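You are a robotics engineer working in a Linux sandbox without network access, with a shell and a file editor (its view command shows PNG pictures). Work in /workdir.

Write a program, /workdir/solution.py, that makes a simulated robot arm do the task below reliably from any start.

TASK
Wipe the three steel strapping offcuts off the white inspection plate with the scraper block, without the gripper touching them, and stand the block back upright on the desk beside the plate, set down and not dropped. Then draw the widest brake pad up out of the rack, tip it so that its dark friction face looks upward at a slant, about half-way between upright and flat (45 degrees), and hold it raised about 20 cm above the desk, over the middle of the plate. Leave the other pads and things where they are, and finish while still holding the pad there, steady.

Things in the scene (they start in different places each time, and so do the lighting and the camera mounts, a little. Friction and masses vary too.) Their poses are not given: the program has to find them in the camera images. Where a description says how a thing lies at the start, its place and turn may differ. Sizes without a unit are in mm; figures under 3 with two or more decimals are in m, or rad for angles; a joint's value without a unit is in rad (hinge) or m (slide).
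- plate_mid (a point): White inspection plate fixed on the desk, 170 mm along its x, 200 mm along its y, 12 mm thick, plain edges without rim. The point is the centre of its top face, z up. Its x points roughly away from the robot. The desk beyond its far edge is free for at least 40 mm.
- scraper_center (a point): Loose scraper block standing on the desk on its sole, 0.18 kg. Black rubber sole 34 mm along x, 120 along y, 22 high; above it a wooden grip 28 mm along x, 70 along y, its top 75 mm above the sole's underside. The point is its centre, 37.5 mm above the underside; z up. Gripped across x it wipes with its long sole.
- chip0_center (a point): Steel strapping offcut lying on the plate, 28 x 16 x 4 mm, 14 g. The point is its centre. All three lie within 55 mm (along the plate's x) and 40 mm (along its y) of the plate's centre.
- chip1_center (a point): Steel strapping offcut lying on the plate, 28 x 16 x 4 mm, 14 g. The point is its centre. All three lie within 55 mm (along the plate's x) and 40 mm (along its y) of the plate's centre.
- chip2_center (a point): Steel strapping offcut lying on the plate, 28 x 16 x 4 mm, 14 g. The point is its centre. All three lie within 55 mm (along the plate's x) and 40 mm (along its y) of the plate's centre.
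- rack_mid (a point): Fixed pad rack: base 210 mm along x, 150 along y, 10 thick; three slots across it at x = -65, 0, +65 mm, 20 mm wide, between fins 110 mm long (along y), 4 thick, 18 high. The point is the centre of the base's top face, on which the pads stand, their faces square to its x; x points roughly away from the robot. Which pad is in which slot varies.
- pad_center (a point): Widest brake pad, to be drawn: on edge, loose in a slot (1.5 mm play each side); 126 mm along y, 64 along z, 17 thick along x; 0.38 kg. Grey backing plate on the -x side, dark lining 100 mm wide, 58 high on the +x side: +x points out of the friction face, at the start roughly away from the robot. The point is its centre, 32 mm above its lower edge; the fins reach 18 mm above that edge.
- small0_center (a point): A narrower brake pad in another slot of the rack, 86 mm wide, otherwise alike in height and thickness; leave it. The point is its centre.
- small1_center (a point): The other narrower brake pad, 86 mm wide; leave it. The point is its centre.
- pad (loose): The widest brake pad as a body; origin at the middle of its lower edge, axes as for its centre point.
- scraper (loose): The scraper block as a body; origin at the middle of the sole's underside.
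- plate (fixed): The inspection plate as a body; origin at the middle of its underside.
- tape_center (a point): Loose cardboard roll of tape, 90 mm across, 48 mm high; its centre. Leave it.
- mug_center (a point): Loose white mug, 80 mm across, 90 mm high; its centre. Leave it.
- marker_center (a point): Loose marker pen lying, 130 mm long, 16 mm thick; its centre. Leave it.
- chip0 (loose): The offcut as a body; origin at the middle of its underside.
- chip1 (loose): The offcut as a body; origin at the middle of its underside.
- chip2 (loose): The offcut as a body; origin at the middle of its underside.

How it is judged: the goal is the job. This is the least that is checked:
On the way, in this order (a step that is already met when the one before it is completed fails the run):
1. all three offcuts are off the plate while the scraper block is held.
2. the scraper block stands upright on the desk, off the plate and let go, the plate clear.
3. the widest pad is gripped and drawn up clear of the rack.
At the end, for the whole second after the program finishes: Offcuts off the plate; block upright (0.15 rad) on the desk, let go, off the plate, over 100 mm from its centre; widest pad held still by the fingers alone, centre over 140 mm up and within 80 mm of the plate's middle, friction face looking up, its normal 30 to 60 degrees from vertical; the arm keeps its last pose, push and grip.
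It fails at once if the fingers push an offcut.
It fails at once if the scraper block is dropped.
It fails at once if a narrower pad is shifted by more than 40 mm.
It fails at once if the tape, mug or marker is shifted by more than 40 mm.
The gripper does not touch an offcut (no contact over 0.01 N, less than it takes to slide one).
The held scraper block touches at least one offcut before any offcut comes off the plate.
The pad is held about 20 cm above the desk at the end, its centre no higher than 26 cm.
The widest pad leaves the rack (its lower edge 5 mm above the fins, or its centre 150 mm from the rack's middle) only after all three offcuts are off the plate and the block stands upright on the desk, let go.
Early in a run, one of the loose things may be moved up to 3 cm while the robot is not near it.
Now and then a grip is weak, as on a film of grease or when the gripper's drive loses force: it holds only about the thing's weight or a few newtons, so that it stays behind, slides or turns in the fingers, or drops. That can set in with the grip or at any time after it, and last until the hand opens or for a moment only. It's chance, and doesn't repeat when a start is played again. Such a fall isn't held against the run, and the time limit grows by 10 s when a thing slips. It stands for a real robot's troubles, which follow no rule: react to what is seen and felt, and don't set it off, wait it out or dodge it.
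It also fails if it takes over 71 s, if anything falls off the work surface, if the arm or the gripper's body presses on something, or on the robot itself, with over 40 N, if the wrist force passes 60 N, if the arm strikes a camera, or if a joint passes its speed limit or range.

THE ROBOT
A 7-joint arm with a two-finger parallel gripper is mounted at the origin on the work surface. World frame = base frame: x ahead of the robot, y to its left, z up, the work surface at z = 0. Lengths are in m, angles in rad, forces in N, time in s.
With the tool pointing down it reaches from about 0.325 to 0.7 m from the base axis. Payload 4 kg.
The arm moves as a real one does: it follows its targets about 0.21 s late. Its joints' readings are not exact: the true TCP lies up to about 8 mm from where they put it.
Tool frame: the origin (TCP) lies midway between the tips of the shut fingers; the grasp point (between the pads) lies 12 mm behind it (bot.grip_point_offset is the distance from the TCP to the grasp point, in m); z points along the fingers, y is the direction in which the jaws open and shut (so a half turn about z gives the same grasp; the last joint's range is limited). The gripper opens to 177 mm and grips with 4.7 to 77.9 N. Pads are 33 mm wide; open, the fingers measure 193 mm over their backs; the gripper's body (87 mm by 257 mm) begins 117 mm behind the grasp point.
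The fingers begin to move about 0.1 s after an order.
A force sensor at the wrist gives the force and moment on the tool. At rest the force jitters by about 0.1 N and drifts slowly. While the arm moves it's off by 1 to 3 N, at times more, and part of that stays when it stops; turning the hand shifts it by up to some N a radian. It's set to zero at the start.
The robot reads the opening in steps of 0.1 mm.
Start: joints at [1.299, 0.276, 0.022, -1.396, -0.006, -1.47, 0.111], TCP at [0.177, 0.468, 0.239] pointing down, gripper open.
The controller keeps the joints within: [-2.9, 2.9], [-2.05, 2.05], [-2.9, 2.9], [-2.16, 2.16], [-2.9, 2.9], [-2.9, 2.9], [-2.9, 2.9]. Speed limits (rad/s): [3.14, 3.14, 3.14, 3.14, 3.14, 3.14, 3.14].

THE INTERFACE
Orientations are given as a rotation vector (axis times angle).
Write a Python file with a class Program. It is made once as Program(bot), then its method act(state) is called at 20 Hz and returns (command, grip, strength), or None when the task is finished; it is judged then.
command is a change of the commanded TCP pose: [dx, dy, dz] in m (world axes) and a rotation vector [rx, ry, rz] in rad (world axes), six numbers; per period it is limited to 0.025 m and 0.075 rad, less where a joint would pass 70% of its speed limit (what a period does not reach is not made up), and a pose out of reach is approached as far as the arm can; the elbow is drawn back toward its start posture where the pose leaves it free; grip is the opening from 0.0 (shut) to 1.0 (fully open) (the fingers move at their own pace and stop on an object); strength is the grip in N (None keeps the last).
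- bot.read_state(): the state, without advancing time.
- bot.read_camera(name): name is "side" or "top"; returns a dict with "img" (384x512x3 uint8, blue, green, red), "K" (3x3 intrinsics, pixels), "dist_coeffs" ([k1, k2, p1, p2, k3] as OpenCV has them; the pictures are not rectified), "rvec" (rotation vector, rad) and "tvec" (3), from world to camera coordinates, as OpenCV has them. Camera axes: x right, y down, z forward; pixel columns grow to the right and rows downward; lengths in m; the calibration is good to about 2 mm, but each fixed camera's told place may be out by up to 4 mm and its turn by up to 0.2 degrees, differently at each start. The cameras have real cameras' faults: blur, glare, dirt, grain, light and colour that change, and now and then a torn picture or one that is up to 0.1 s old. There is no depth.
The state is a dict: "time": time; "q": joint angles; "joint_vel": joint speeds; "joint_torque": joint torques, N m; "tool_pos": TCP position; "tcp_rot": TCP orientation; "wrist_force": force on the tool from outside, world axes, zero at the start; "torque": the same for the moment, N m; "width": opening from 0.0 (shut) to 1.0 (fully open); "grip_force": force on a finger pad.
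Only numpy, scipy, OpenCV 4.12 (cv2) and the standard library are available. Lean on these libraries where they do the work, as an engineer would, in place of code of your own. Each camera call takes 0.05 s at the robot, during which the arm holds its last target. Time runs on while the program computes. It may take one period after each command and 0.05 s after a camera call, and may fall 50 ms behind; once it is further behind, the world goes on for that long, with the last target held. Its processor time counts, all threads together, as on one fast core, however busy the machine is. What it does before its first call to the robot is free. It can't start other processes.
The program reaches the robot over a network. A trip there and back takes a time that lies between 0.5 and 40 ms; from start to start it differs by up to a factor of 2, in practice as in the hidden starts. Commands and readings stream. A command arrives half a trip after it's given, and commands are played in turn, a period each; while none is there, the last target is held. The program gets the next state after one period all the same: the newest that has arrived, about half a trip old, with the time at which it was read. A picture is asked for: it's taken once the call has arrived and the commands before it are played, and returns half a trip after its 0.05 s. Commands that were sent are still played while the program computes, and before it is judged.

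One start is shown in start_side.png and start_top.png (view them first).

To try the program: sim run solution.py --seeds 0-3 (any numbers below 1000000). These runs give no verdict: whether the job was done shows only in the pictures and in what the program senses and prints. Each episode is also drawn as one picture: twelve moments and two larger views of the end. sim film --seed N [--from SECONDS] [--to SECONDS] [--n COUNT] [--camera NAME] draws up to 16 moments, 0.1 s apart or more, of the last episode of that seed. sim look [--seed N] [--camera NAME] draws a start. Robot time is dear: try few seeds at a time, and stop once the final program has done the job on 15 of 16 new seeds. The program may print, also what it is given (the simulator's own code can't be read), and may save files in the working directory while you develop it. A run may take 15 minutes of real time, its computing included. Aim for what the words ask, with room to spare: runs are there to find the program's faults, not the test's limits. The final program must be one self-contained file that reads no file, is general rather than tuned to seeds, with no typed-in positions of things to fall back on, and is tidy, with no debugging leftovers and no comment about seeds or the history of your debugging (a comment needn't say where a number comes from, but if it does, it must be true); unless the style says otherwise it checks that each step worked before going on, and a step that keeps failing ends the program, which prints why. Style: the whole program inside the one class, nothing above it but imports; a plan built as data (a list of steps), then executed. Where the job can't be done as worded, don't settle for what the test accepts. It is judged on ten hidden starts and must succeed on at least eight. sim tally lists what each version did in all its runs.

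View /workdir/start_side.png

View /workdir/start_top.png

```bash
cd /workdir; ls -la; sim --help; sim run --help; sim film --help; sim look --help; nproc; python3 -c "import numpy, scipy, cv2; print(numpy.__version__, scipy.__version__, cv2.__version__)"
```

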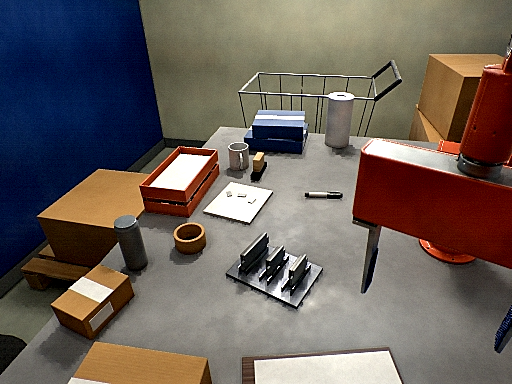

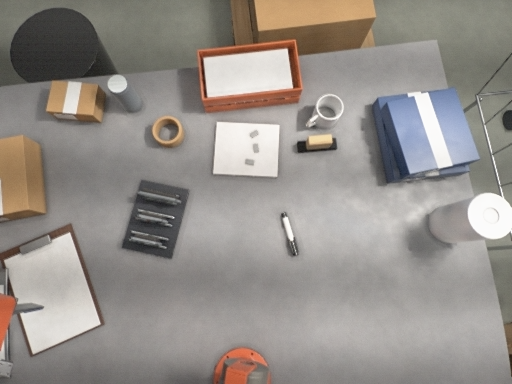

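```text
total 600
drwxr-xr-x  3 agent agent   4096 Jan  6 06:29 .
drwxr-xr-x 23 root  root    4096 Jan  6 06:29 ..
drwxr-xr-x  2 agent agent   4096 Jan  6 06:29 pics
-rw-r--r--  1 agent agent 348003 Jan  1  1970 start_side.png
-rw-r--r--  1 agent agent 252129 Jan  1  1970 start_top.png
usage: sim [-h] {run,look,film,tally} ...

positional arguments:
  {run,look,film,tally}

options:
  -h, --help            show this help message and exit
usage: sim run [-h] [--seeds SEEDS] [--film] program

positional arguments:
  program

options:
  -h, --help     show this help message and exit
  --seeds SEEDS
  --film
usage: sim film [-h] [--seed SEED] [--from START] [--to STOP] [--n N]
                [--camera CAMERA]

options:
  -h, --help       show this help message and exit
  --seed SEED
  --from START
  --to STOP
  --n N
  --camera CAMERA
usage: sim look [-h] [--seed SEED] [--camera CAMERA]

options:
  -h, --help       show this help message and exit
  --seed SEED
  --camera CAMERA
4
2.3.5 1.16.1 4.12.0
```

```bash
cd /workdir; mkdir -p data; sim look --seed 1; sim look --seed 2 --camera top; ls pics; sim tally
cat > grab.py <<'E'
import numpy as np, pickle, time, os
class Program:
    def __init__(s, bot):
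        s.bot=bot
        d={'state':bot.read_state(),'side':[],'top':[]}
        for i in range(4):
            for c in ('top','side'): d[c].append(bot.read_camera(c))
        n=len(os.listdir('/workdir/data'))
        pickle.dump(d,open('/workdir/data/g_%f.pkl'%time.time(),'wb'))
        print(d['state'], bot.grip_point_offset, [a for a in dir(bot) if a[0]!='_'])
        for c in ('top','side'): print({k:v for k,v in d[c][0].items() if k!='img'})
    def act(s,st): return None
E
sim run grab.py --seeds 0-1; ls data pics
```

```text
picture: /workdir/pics/look_1.png
picture: /workdir/pics/look_2.png
look_1.png
look_2.png
no runs yet
seed 0: ran (2.0 s)
  peaks (forces smoothed over 0.04 s; joint_speed as a share of its limit): {'wrist_N': 0.03, 'joint_speed': 0.0}
  printed:
    {'time': 0.0, 'q': array([ 1.30050795,  0.27980961,  0.02607371, -1.39633376, -0.00402287,
           -1.46791484,  0.11162241]), 'joint_vel': array([-0.00154826, -0.00060678, -0.00119643,  0.00061833,  0.00030009,
            0.0012787 ,  0.00017662]), 'joint_torque': array([  0.0922614 , -21.39845936,  -0.92264179,  15.42218118,
            -1.01074222,   0.08749385,   0.03253648]), 'tool_pos': array([0.17366472, 0.46970315, 0.23619583]), 'tcp_rot': array([-2.57935528, -1.79197747,  0.00611317]), 'wrist_force': array([0., 0., 0.]), 'torque': array([-0.00135708, -0.00087781, -0.00204127]), 'grip_force': 0.0, 'width': 0.9999098083427284} 0.0115 ['MotionError', 'grip_point_offset', 'read_camera', 'read_state']
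    {'K': array([[388. ,   0. , 248.3],
           [  0. , 388. , 175.1],
           [  0. ,   0. ,   1. ]]), 'dist_coeffs': array([ 0.16, -0.22,  0.  ,  0.  ,  0.  ]), 'rvec': array([ 2.07443315, -2.12190044,  0.24560326]), 'tvec': array([-0.07820504,  0.57821327,  1.06498282])}
    {'K': array([[345.69066667,   0.        , 259.22266667],
           [  0.        , 345.25333333, 191.72933333],
           [  0.        ,   0.        ,   1.        ]]), 'dist_coeffs': array([-0.0562 ,  0.06441,  0.0006 ,  0.00081, -0.02084]), 'rvec': array([ 0.37583239, -2.61555952,  1.46323465]), 'tvec': array([0.53353877, 0.18402212, 0.97250644])}
seed 1: ran (1.86 s)
  peaks (forces smoothed over 0.04 s; joint_speed as a share of its limit): {'wrist_N': 0.03, 'joint_speed': 0.0}
  printed:
    {'time': 0.0, 'q': array([ 1.30051575,  0.27981676,  0.02606283, -1.39634152, -0.00402066,
           -1.4678942 ,  0.11160699]), 'joint_vel': array([-0.00137856, -0.00017582,  0.00101753,  0.00162222,  0.00044575,
            0.00039786,  0.00050907]), 'joint_torque': array([  0.09551319, -21.37426295,  -0.91100969,  15.45098431,
            -0.98918836,   0.09678697,   0.03215763]), 'tool_pos': array([0.17366607, 0.46970681, 0.23618956]), 'tcp_rot': array([-2.57934137, -1.79199177,  0.00610583]), 'wrist_force': array([0., 0., 0.]), 'torque': array([ 0.00201434, -0.00460872,  0.00136354]), 'grip_force': 0.0, 'width': 0.9999098083427284} 0.0115 ['MotionError', 'grip_point_offset', 'read_camera', 'read_state']
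    {'K': array([[388. ,   0. , 248.3],
           [  0. , 388. , 175.1],
           [  0. ,   0. ,   1. ]]), 'dist_coeffs': array([ 0.16, -0.22,  0.  ,  0.  ,  0.  ]), 'rvec': array([ 2.0506902 , -2.13284032,  0.24795583]), 'tvec': array([-0.0560463 ,  0.57768644,  1.08644967])}
    {'K': array([[345.69066667,   0.        , 259.22266667],
           [  0.        , 345.25333333, 191.72933333],
           [  0.        ,   0.        ,   1.        ]]), 'dist_coeffs': array([-0.0562 ,  0.06441,  0.0006 ,  0.00081, -0.02084]), 'rvec': array([ 0.31619119, -2.61684255,  1.43972106]), 'tvec': array([0.54120808, 0.15599088, 0.99529009])}
2 run
data:
g_1799217006.554617.pkl
g_1799217007.499274.pkl

pics:
look_1.png
look_2.png
```

```bash
cd /workdir; sim run grab.py --seeds 2-15 | grep -c ran; python3 -c "
import glob,os,pickle,cv2,numpy as np
fs=sorted(glob.glob('data/g_*'))
for i,f in enumerate(fs): os.rename(f,'data/s%d.pkl'%i)
D=[pickle.load(open('data/s%d.pkl'%i,'rb')) for i in range(16)]
for c in ('top','side'):
  ims=[d[c][0]['img'] for d in D]
  cv2.imwrite('pics/all_%s.png'%c,np.vstack([np.hstack(ims[r*4:r*4+4]) for r in range(4)]))
  for d in D[:6]:
    R=cv2.Rodrigues(d[c][0]['rvec'])[0]; print(c,-R.T@d[c][0]['tvec'])
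"
```

View /workdir/pics/all_top.png

View /workdir/pics/all_side.png

```text
14
top [ 0.30022728 -0.07801949  1.19206218]
top [ 0.31525975 -0.08783707  1.16941479]
top [ 0.30990339 -0.06010772  1.19513708]
top [ 0.32316583 -0.07703048  1.19646934]
top [ 0.30914209 -0.06552364  1.1834104 ]
top [ 0.3008732  -0.09083202  1.19632517]
side [0.32289413 0.86632422 0.67309986]
side [0.32338323 0.85178741 0.65892187]
side [0.31861427 0.86902337 0.69450277]
side [0.30297432 0.87372452 0.65867405]
side [0.30701957 0.86320928 0.67743517]
side [0.33861974 0.8398697  0.68758685]
```

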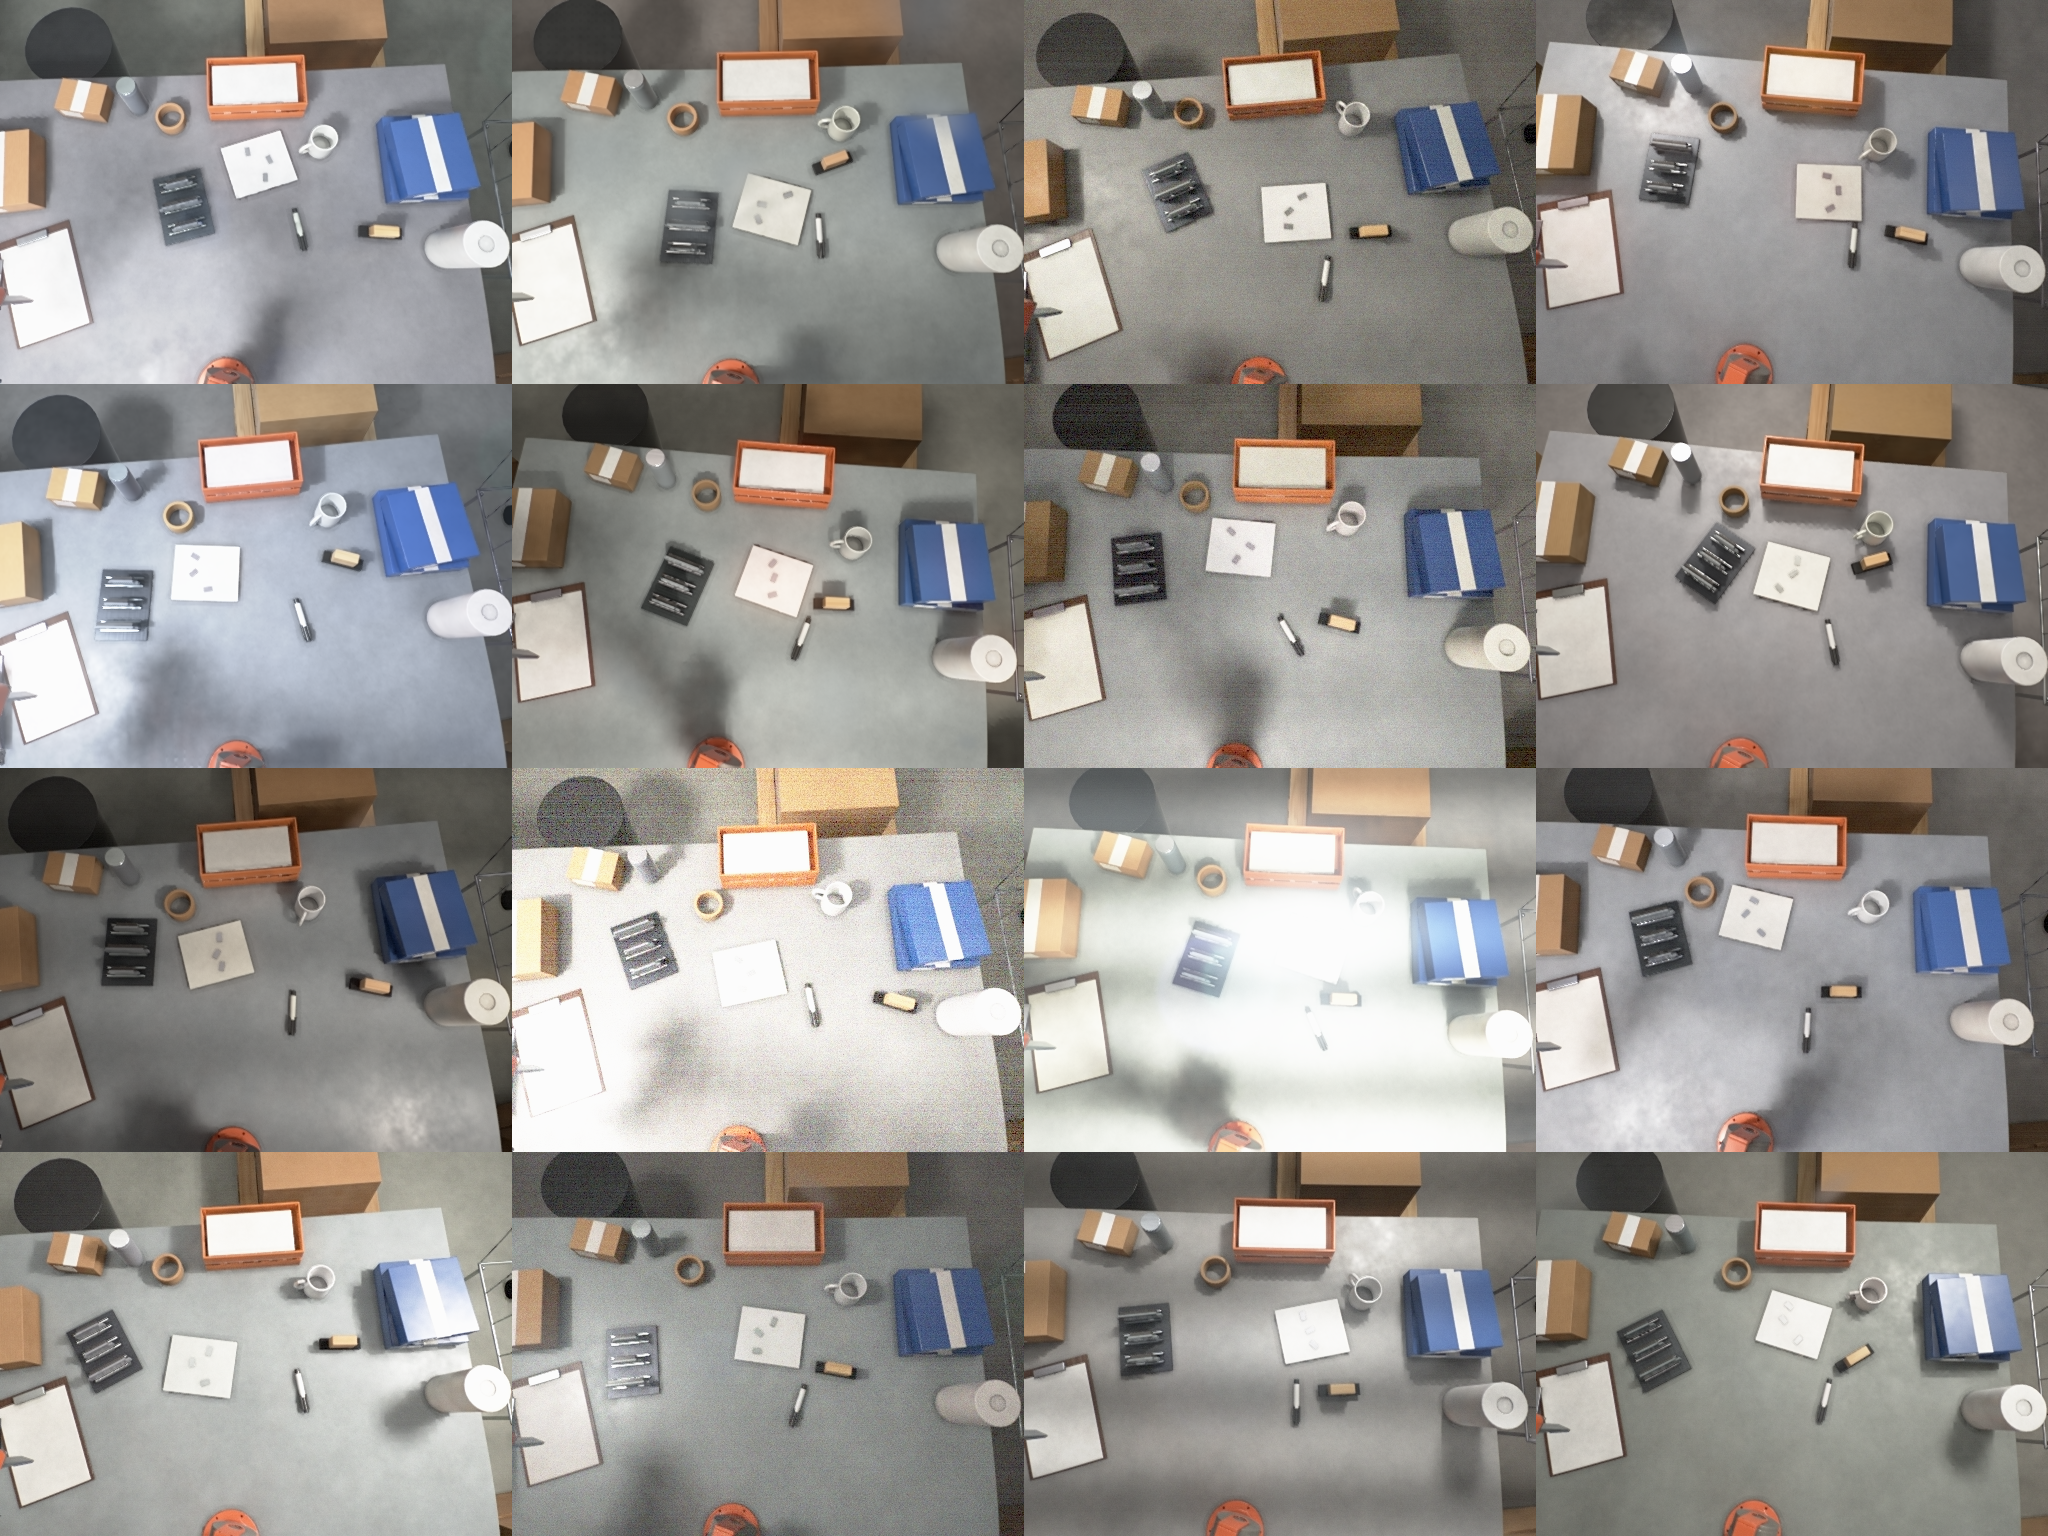

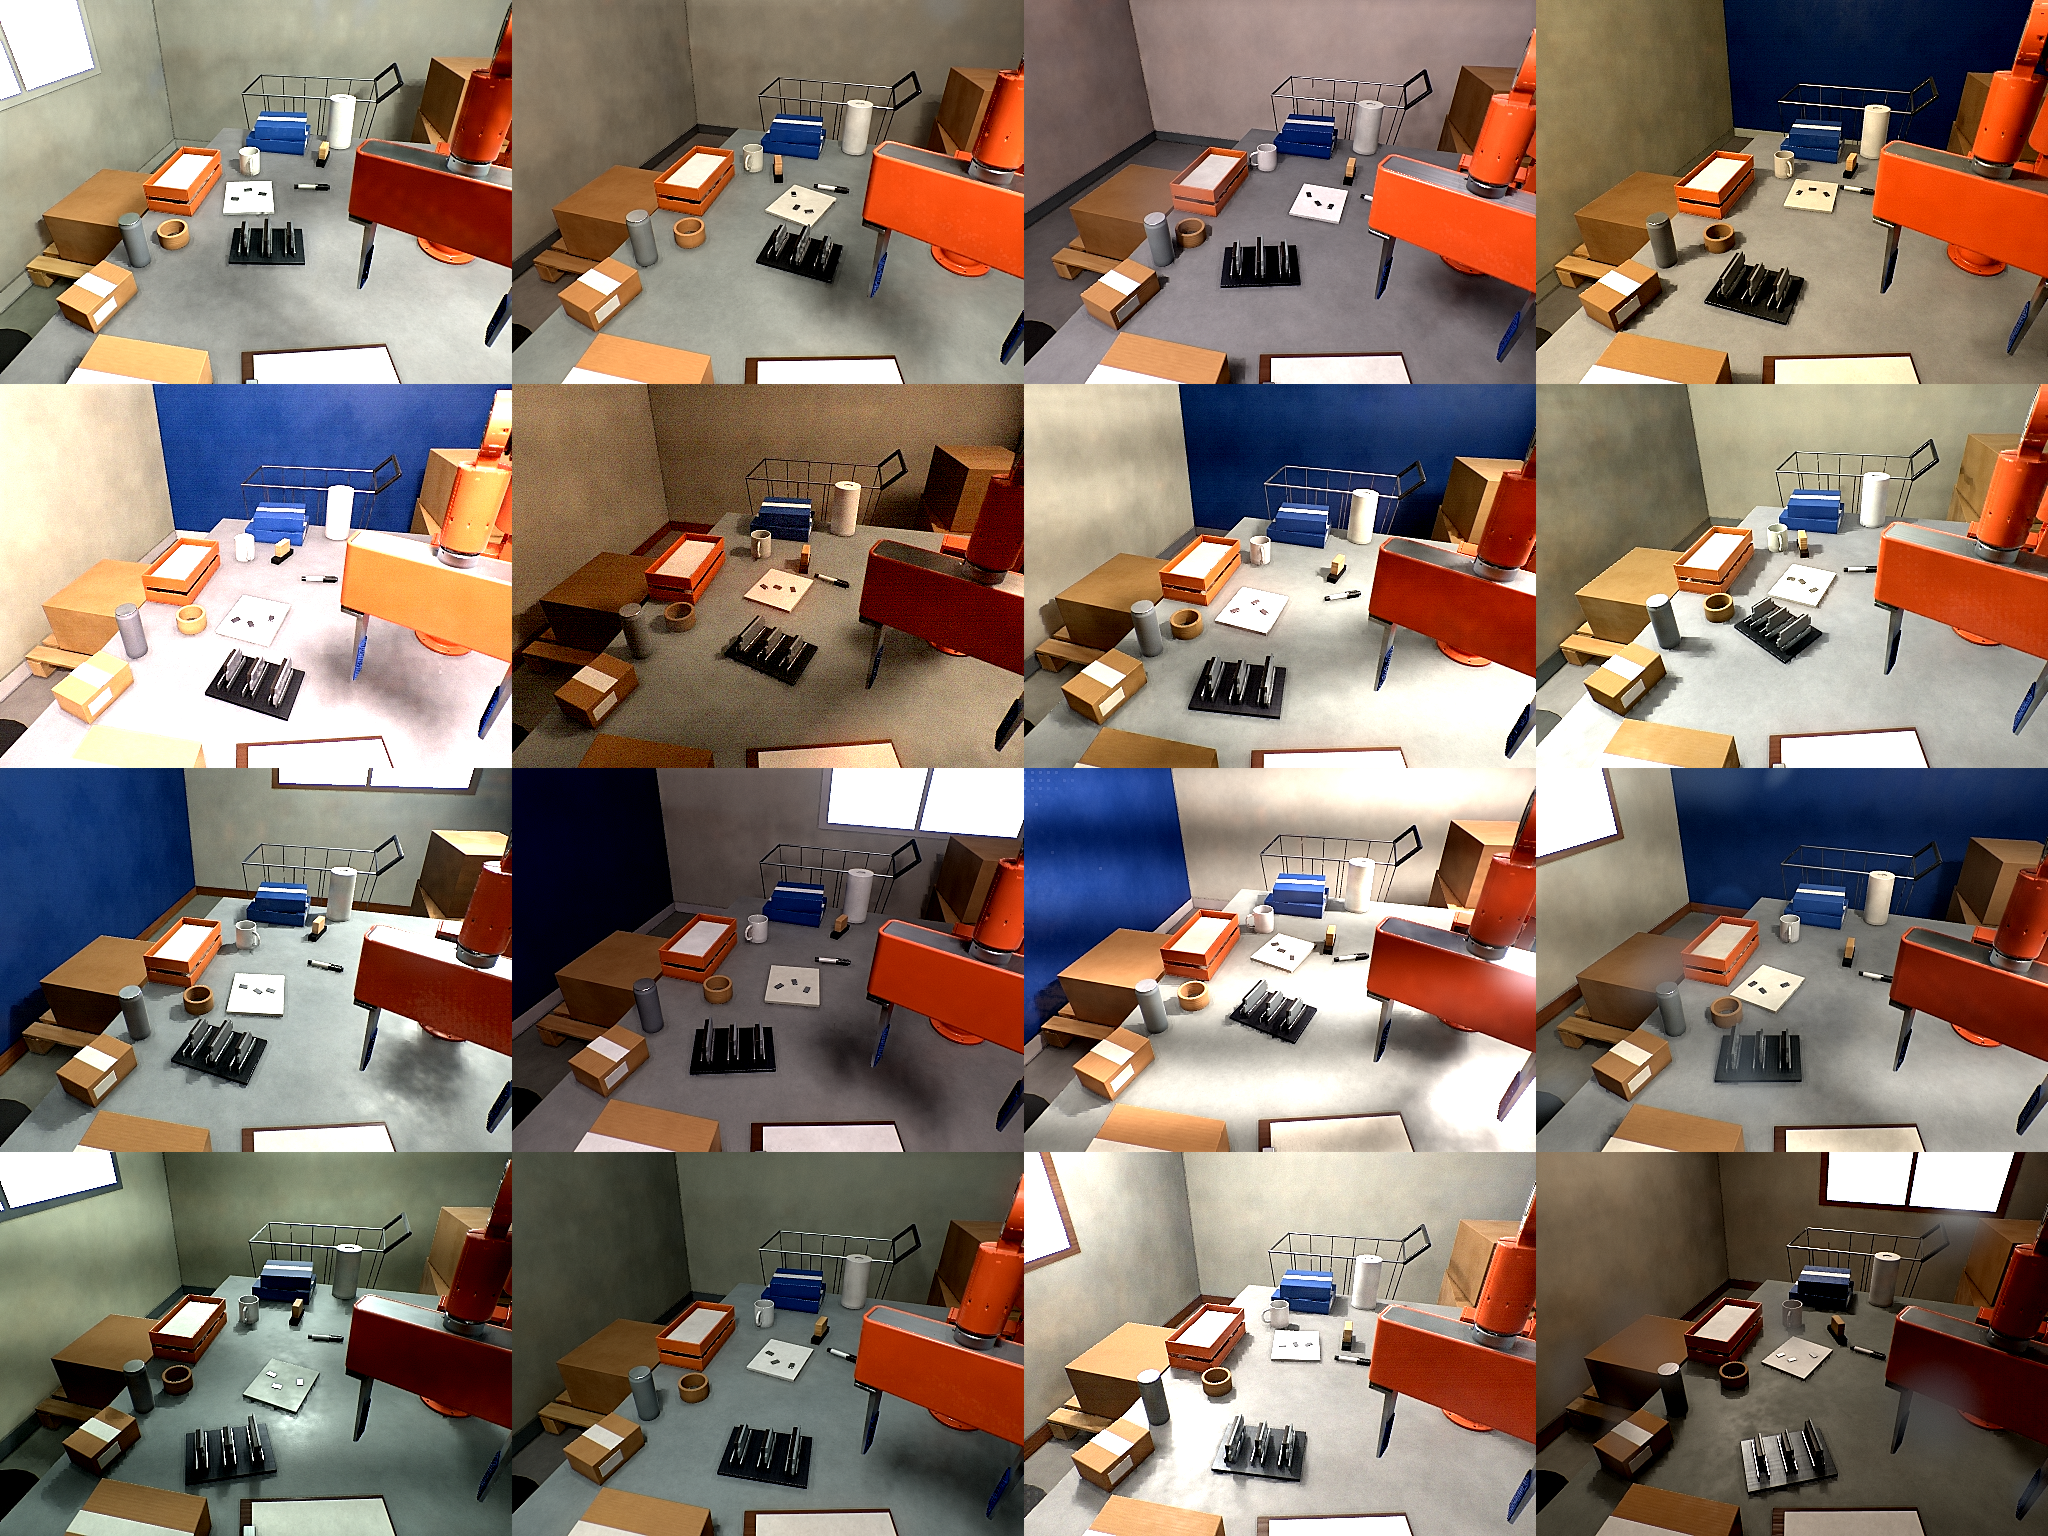

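```bash
cd /workdir; cat > util.py <<'E'
import pickle,cv2,numpy as np
def load(i): return pickle.load(open('/workdir/data/s%d.pkl'%i,'rb'))
def proj(c,P):
    return cv2.projectPoints(np.asarray(P,float).reshape(-1,3),c['rvec'],c['tvec'],c['K'],c['dist_coeffs'])[0].reshape(-1,2)
def avg(cs): return np.mean([c['img'] for c in cs],0).astype(np.uint8)
def ortho(c,img,z,res=0.002,xr=(0.2,0.85),yr=(-0.6,0.5)):
    xs=np.arange(xr[1],xr[0],-res); ys=np.arange(yr[1],yr[0],-res)
    X,Y=np.meshgrid(xs,ys,indexing='ij')
    uv=proj(c,np.stack([X,Y,0*X+z],-1)).reshape(*X.shape,2).astype(np.float32)
    return cv2.remap(img,uv[...,0],uv[...,1],cv2.INTER_CUBIC)
E
python3 -c "
from util import *
rows=[]
for i in (0,10,15,4):
  d=load(i)
  a=cv2.resize(avg(d['top'])[100:290,70:430],None,fx=3,fy=3,interpolation=cv2.INTER_CUBIC)
  b=cv2.resize(avg(d['side'])[135:345,165:365],(543,570),interpolation=cv2.INTER_CUBIC)
  rows.append(np.hstack([a,b]))
cv2.imwrite('pics/z.png',np.vstack(rows[:2]));cv2.imwrite('pics/z2.png',np.vstack(rows[2:]))
d=load(10);cv2.imwrite('pics/z3.png',np.vstack([np.hstack([c['img'] for c in d[k]]) for k in ('top','side')]))
"
```

View /workdir/pics/z.png

View /workdir/pics/z2.png

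View /workdir/pics/z3.png

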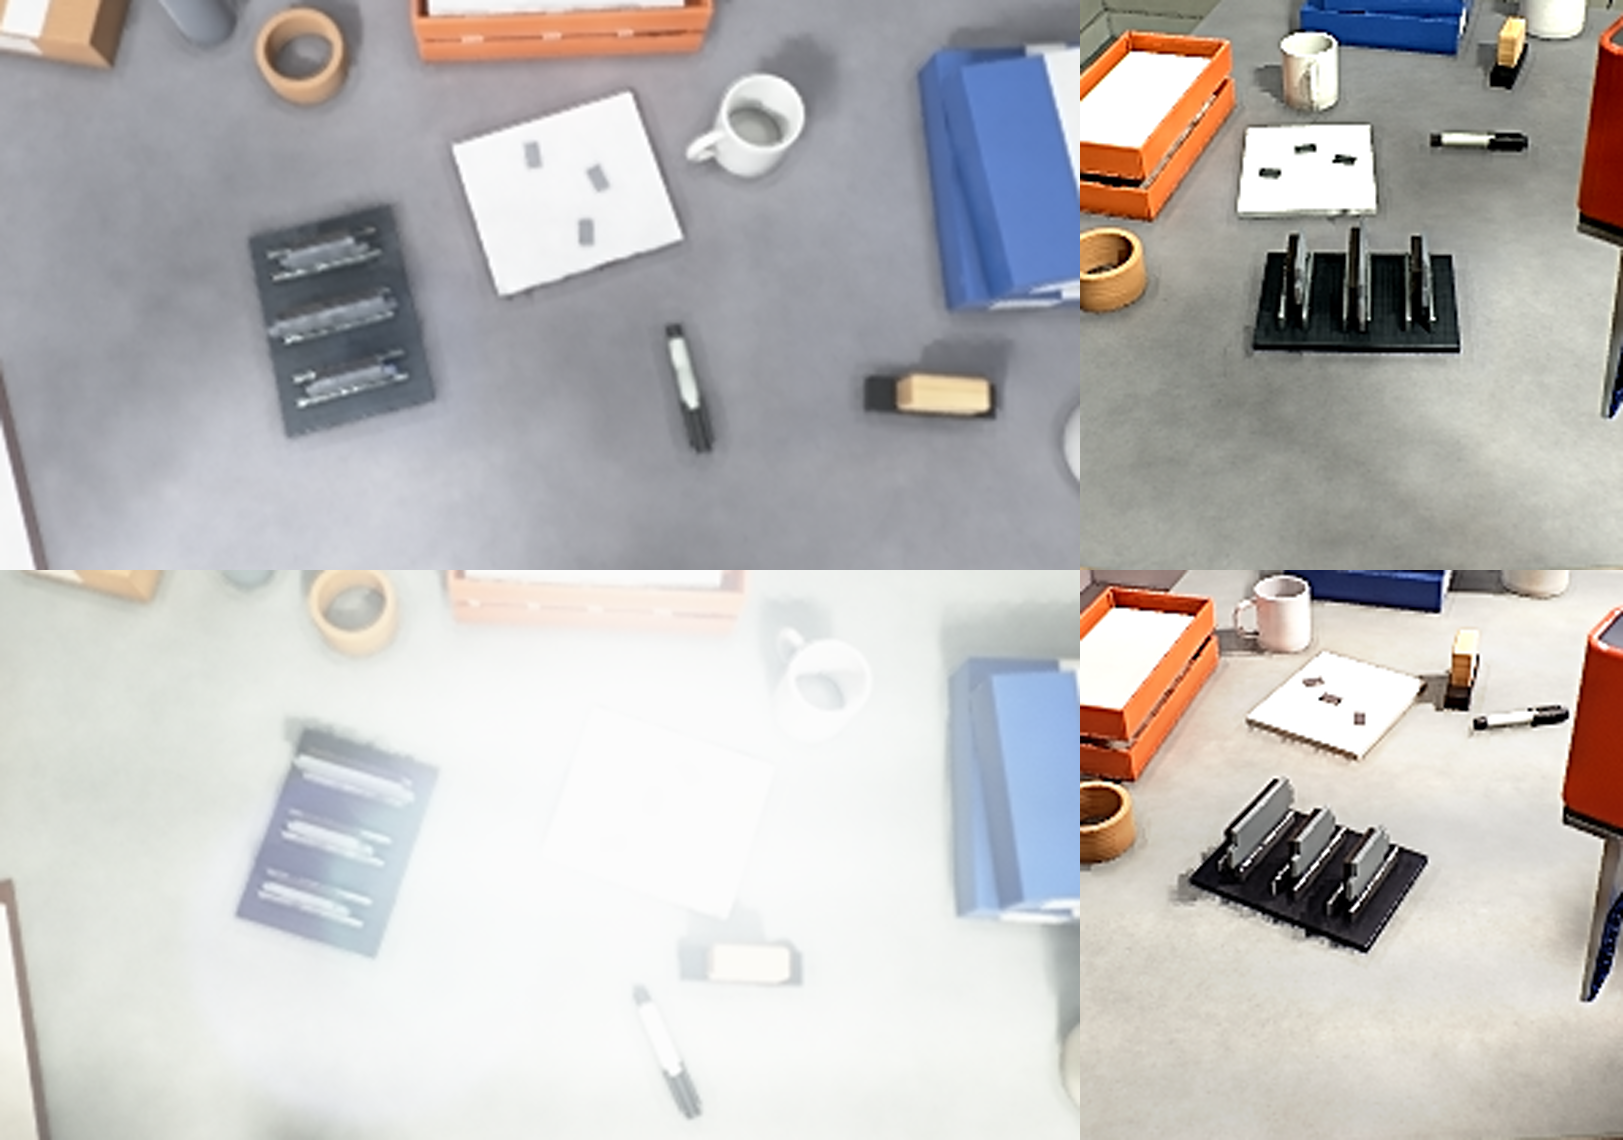

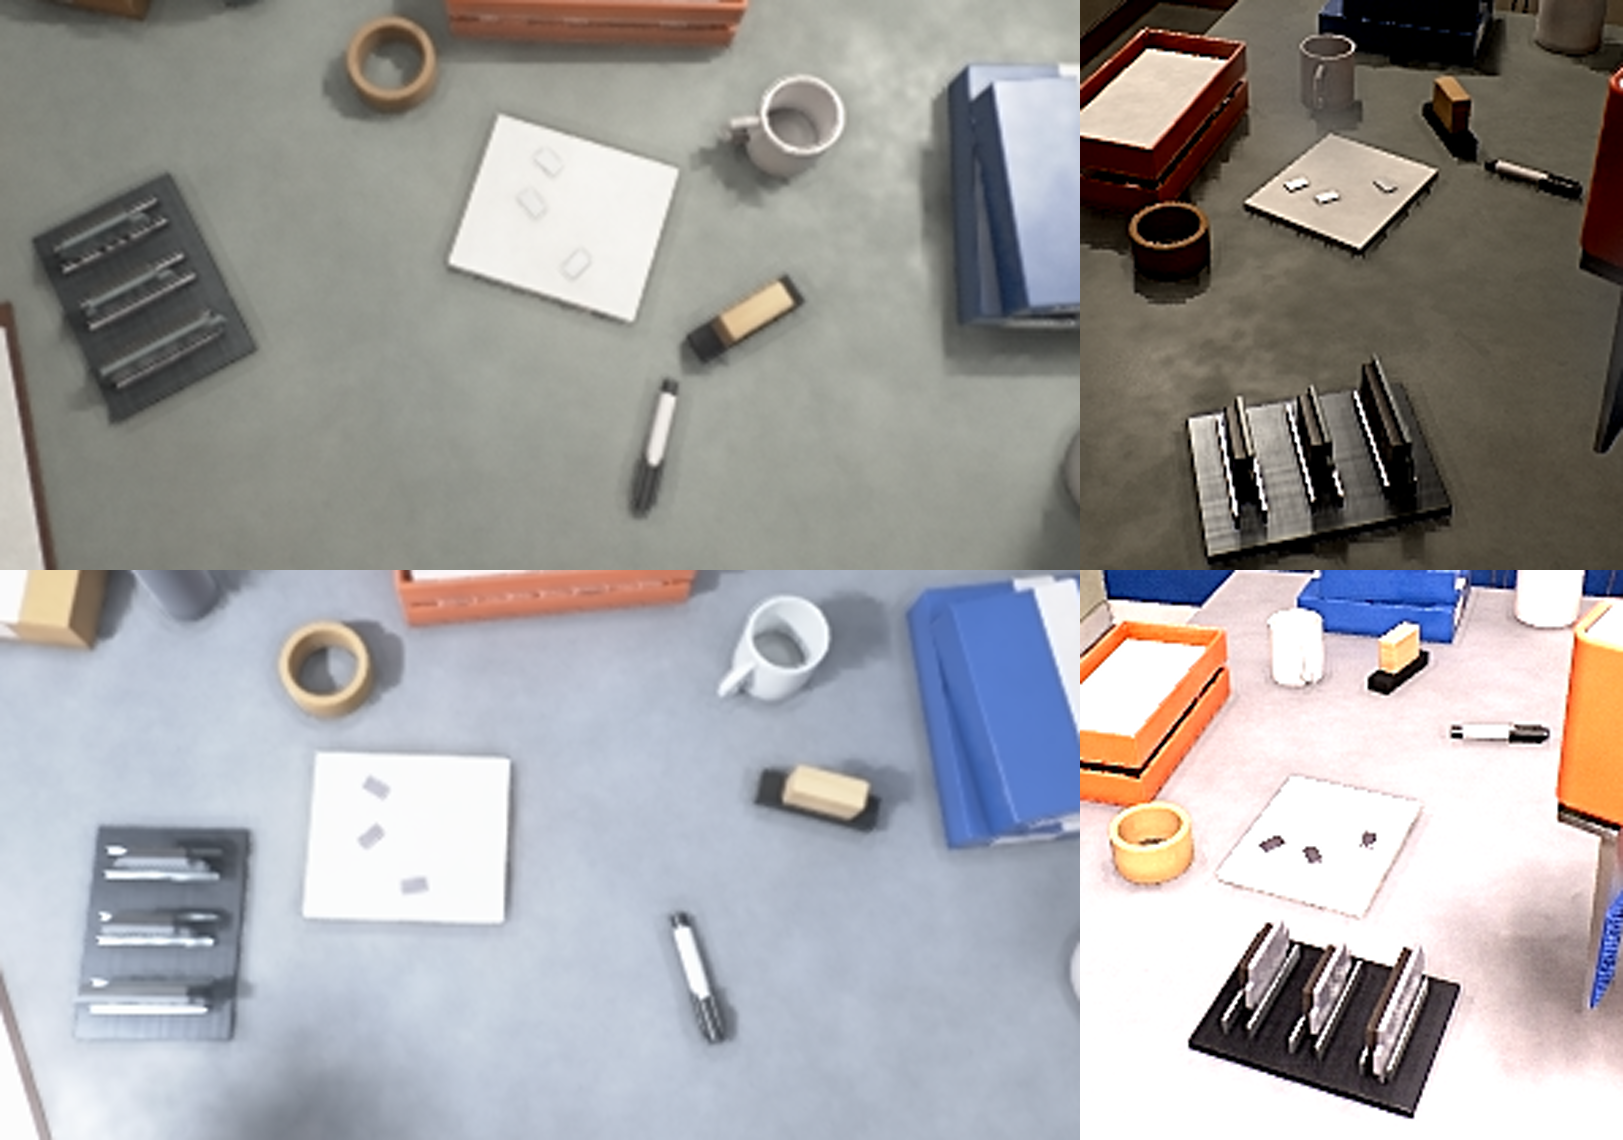

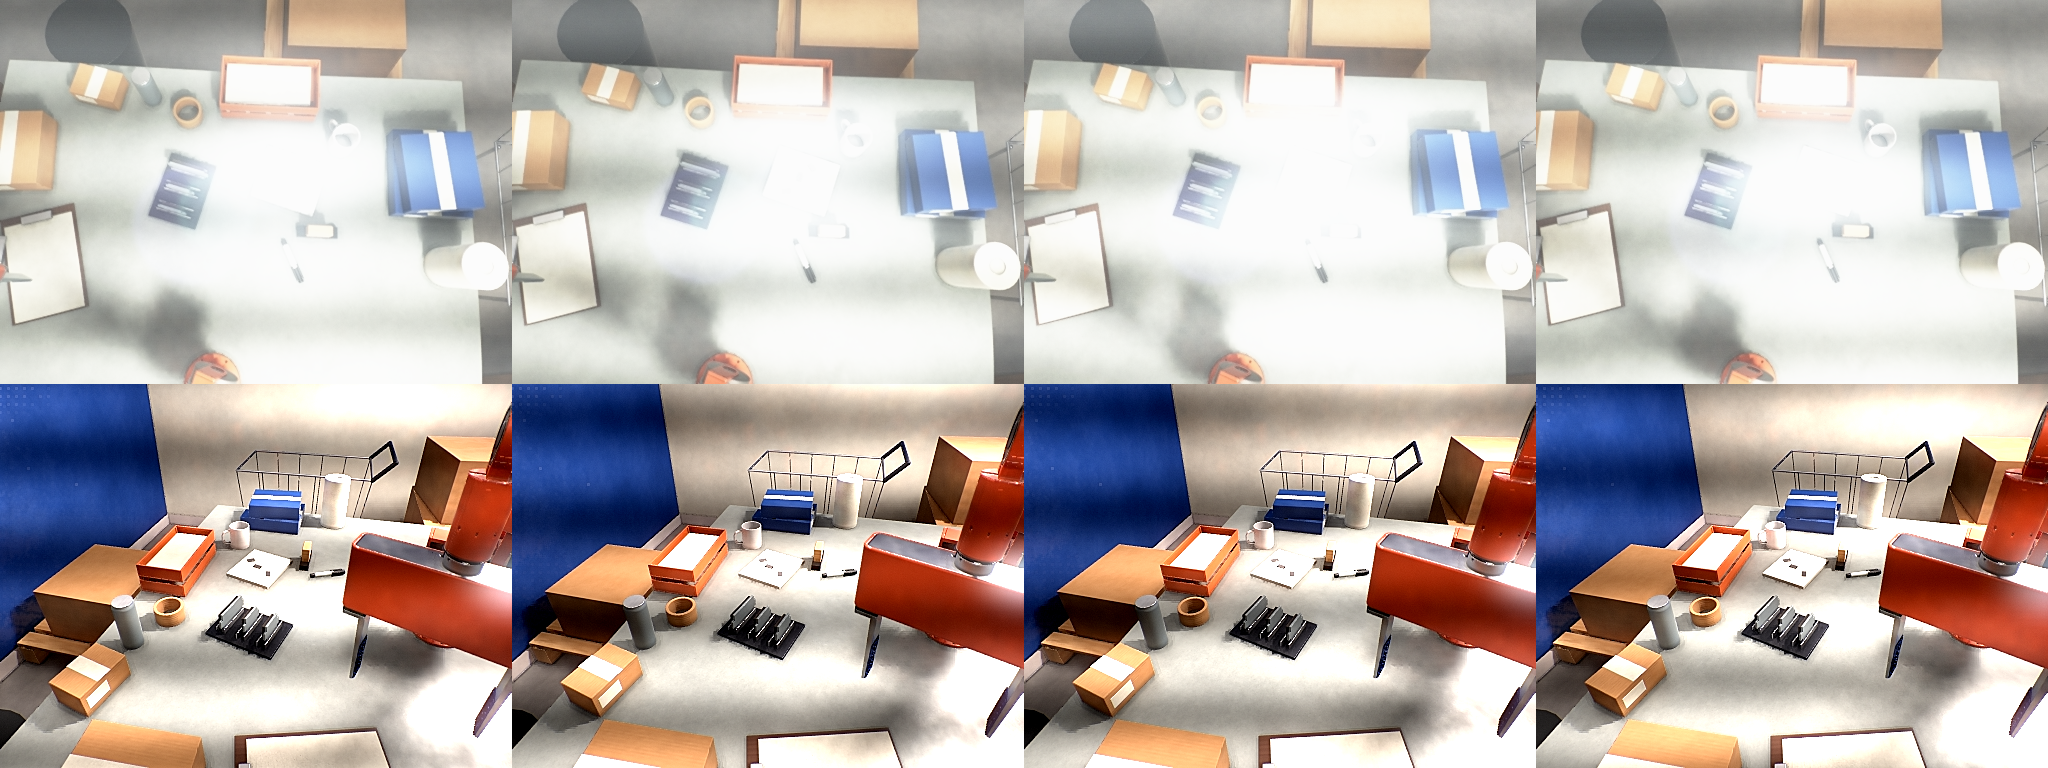

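```bash
cd /workdir; python3 -c "
from util import *
np.set_printoptions(precision=4,suppress=True,linewidth=150)
for i in range(16): s=load(i)['state']; print(s['q'],s['tool_pos'])
"
cat > probe.py <<'E'
import numpy as np, pickle
from scipy.spatial.transform import Rotation as Ro
class Program:
    def __init__(s, bot):
        s.bot=bot; s.log=[]; s.pics=[]; st=bot.read_state(); s.p=st['tool_pos'].copy(); s.R=Ro.from_rotvec(st['tcp_rot']); s.g=1.; s.gen=s.run(); s.st=st
    def down(s,yaw,tilt=0):
        return Ro.from_euler('z',yaw)*Ro.from_euler('y',-tilt)*Ro.from_matrix([[0,1,0],[1,0,0],[0,0,-1.]])
    def move(s,p,R,T,hold=12):
        p0,R0=s.p.copy(),s.R; rv=(R*R0.inv()).as_rotvec(); n=int(T*20); a0=0
        for k in range(1,n+1):
            t=k/n;a=t*t*(3-2*t); 
            yield np.r_[(np.array(p)-p0)*(a-a0),rv*(a-a0)]; a0=a
        s.p=np.array(p,float);s.R=R
        for k in range(hold): yield np.zeros(6)
        st=s.st; np.set_printoptions(precision=4,suppress=True,linewidth=150)
        print(round(st['time'],2),s.p,st['tool_pos']-s.p,(Ro.from_rotvec(st['tcp_rot'])*R.inv()).as_rotvec(),st['q'],st['wrist_force'],st['width'])
    def snap(s): s.pics.append((s.st,s.bot.read_camera('top'),s.bot.read_camera('side')))
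    def run(s):
        s.g=0.35
        yield from s.move([0.45,0.25,0.22],s.down(0.2),1.5); s.snap()
        yield from s.move([0.45,-0.4,0.15],s.down(0),2.); s.snap()
        yield from s.move([0.42,-0.3,0.08],s.down(0),1.); s.snap()
        s.g=0
        yield from s.move([0.36,0.0,0.03],s.down(0),1.5); s.snap()
        for k in range(100):
            if s.st['wrist_force'][2]>8: break
            s.p[2]-=0.0005
            yield np.array([0,0,-0.0005,0,0,0])
        yield from s.move(s.p,s.R,0.1)
        yield from s.move([0.36,0.0,0.2],s.down(0),1.); s.snap()
        s.g=0.1
        yield from s.move([0.6,-0.1,0.2],s.down(0,np.pi/4),1.5); s.snap()
        yield from s.move([0.48,-0.1,0.2],s.down(0,np.pi/4),1.); s.snap()
        yield from s.move([0.48,-0.1,0.2],s.down(-1,np.pi/4),1.5); s.snap()
        yield from s.move([0.68,-0.1,0.15],s.down(0,0),1.5); s.snap()
        pickle.dump((s.log,s.pics),open('/workdir/data/probe.pkl','wb'))
    def act(s,st):
        s.st=st
        try: c=next(s.gen)
        except StopIteration: return None
        s.log.append((st,c,s.g))
        return c,s.g,20
E
sim run probe.py --seeds 0
```

```text
[ 1.3005  0.2798  0.0261 -1.3963 -0.004  -1.4679  0.1116] [0.1737 0.4697 0.2362]
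[ 1.3005  0.2798  0.0261 -1.3963 -0.004  -1.4679  0.1116] [0.1737 0.4697 0.2362]
[ 1.3005  0.2798  0.0261 -1.3963 -0.004  -1.4679  0.1116] [0.1737 0.4697 0.2362]
[ 1.3005  0.2798  0.0261 -1.3963 -0.004  -1.4679  0.1116] [0.1737 0.4697 0.2362]
[ 1.3005  0.2798  0.0261 -1.3963 -0.004  -1.4679  0.1116] [0.1737 0.4697 0.2362]
[ 1.3005  0.2798  0.0261 -1.3963 -0.004  -1.4679  0.1116] [0.1737 0.4697 0.2362]
[ 1.3005  0.2798  0.0261 -1.3963 -0.004  -1.4679  0.1116] [0.1737 0.4697 0.2362]
[ 1.3005  0.2798  0.0261 -1.3964 -0.004  -1.4679  0.1116] [0.1737 0.4697 0.2362]
[ 1.3005  0.2798  0.026  -1.3963 -0.004  -1.4679  0.1116] [0.1737 0.4697 0.2362]
[ 1.3005  0.2798  0.0261 -1.3963 -0.004  -1.4679  0.1116] [0.1737 0.4697 0.2362]
[ 1.3005  0.2798  0.0261 -1.3964 -0.004  -1.4679  0.1116] [0.1737 0.4697 0.2362]
[ 1.3005  0.2798  0.0261 -1.3963 -0.004  -1.4679  0.1116] [0.1737 0.4697 0.2362]
[ 1.3005  0.2798  0.0261 -1.3963 -0.004  -1.4679  0.1116] [0.1737 0.4697 0.2362]
[ 1.3005  0.2798  0.0261 -1.3963 -0.004  -1.4679  0.1116] [0.1737 0.4697 0.2362]
[ 1.3005  0.2798  0.026  -1.3963 -0.004  -1.4679  0.1116] [0.1737 0.4697 0.2362]
[ 1.3005  0.2798  0.0261 -1.3963 -0.004  -1.4679  0.1116] [0.1737 0.4697 0.2362]
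seed 0: ran (25.07 s)
  peaks (forces smoothed over 0.04 s; joint_speed as a share of its limit): {'wrist_N': 38.37, 'joint_speed': 0.62}
  printed:
    2.08 [0.45 0.25 0.22] [ 0.0026 -0.0012  0.0023] [ 0.0048 -0.0021 -0.0032] [ 0.6478  0.3293 -0.0628 -1.3716  0.0233 -1.4369 -1.1823] [-2.7715 -0.0767 -0.3661] 0.35022547914317925
    4.86 [ 0.45 -0.4   0.15] [ 0.0032 -0.0017  0.0017] [ 0.0033 -0.0023 -0.0035] [-0.5597  0.5841 -0.1431 -1.1867  0.0843 -1.3765 -2.2629] [-1.8892 -0.0586 -0.3964] 0.35022547914317925
    6.63 [ 0.42 -0.3   0.08] [ 0.0032 -0.0013  0.0024] [ 0.0029 -0.0027 -0.003 ] [-0.4487  0.4409 -0.0993 -1.6052  0.0519 -1.0971 -2.13  ] [-1.9771  0.2291  0.0293] 0.35022547914317925
    8.91 [0.36 0.   0.03] [ 0.0032 -0.0024  0.0032] [ 0.0021 -0.005  -0.0054] [ 0.1783  0.1882 -0.0453 -2.1228  0.0134 -0.8255 -1.4406] [-1.8978 -0.0494 -0.0322] 0.0025704622322435177
    13.38 [ 0.36   0.    -0.006] [ 0.0028 -0.0019  0.0048] [ 0.0032 -0.0032 -0.004 ] [ 0.2666  0.2768 -0.1498 -2.1416  0.0658 -0.7236 -1.4936] [-7.8257  2.9173 37.7124] 0.0025704622322435177
    14.98 [0.36 0.   0.2 ] [ 0.0025 -0.0018  0.0016] [ 0.003  -0.0019 -0.0044] [ 0.2757  0.0069 -0.1366 -1.8117  0.0038 -1.3208 -1.4282] [-1.9742  0.1958 -0.2949] 0.0025704622322435177
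    17.26 [ 0.6 -0.1  0.2] [ 0.0029 -0.0023  0.0031] [ 0.0047 -0.0036 -0.0013] [ 0.0116  0.0851 -0.1884 -2.0018  0.4755 -0.306  -2.1364] [-1.32   -0.0065 -0.5866] 0.10024802705749719
    19.03 [ 0.48 -0.1   0.2 ] [ 0.0219 -0.0111  0.0038] [0.015  0.0039 0.0086] [ 0.4006 -0.1091 -0.5797 -2.1601  0.3141 -0.3209 -2.0332] [-1.039  -0.1678 -0.6357] 0.10024802705749719
    21.3 [ 0.48 -0.1   0.2 ] [ 0.0402 -0.0283 -0.0048] [ 0.0616 -0.0026  0.175 ] [ 1.2348  0.6386 -1.2856 -1.9777  0.0615 -0.468  -0.6072] [ 2.1634 -0.6364 -0.4152] 0.10024802705749719
    23.57 [ 0.68 -0.1   0.15] [ 0.0408 -0.0301 -0.003 ] [0.1469 0.046  0.099 ] [-0.1951  1.0651  0.1385 -0.2517  0.0164 -1.8998 -1.7886] [-2.0617 -0.0934  0.6252] 0.10024802705749719
seed 0 drawn, picture: /workdir/pics/film_17_0.png
1 run
```

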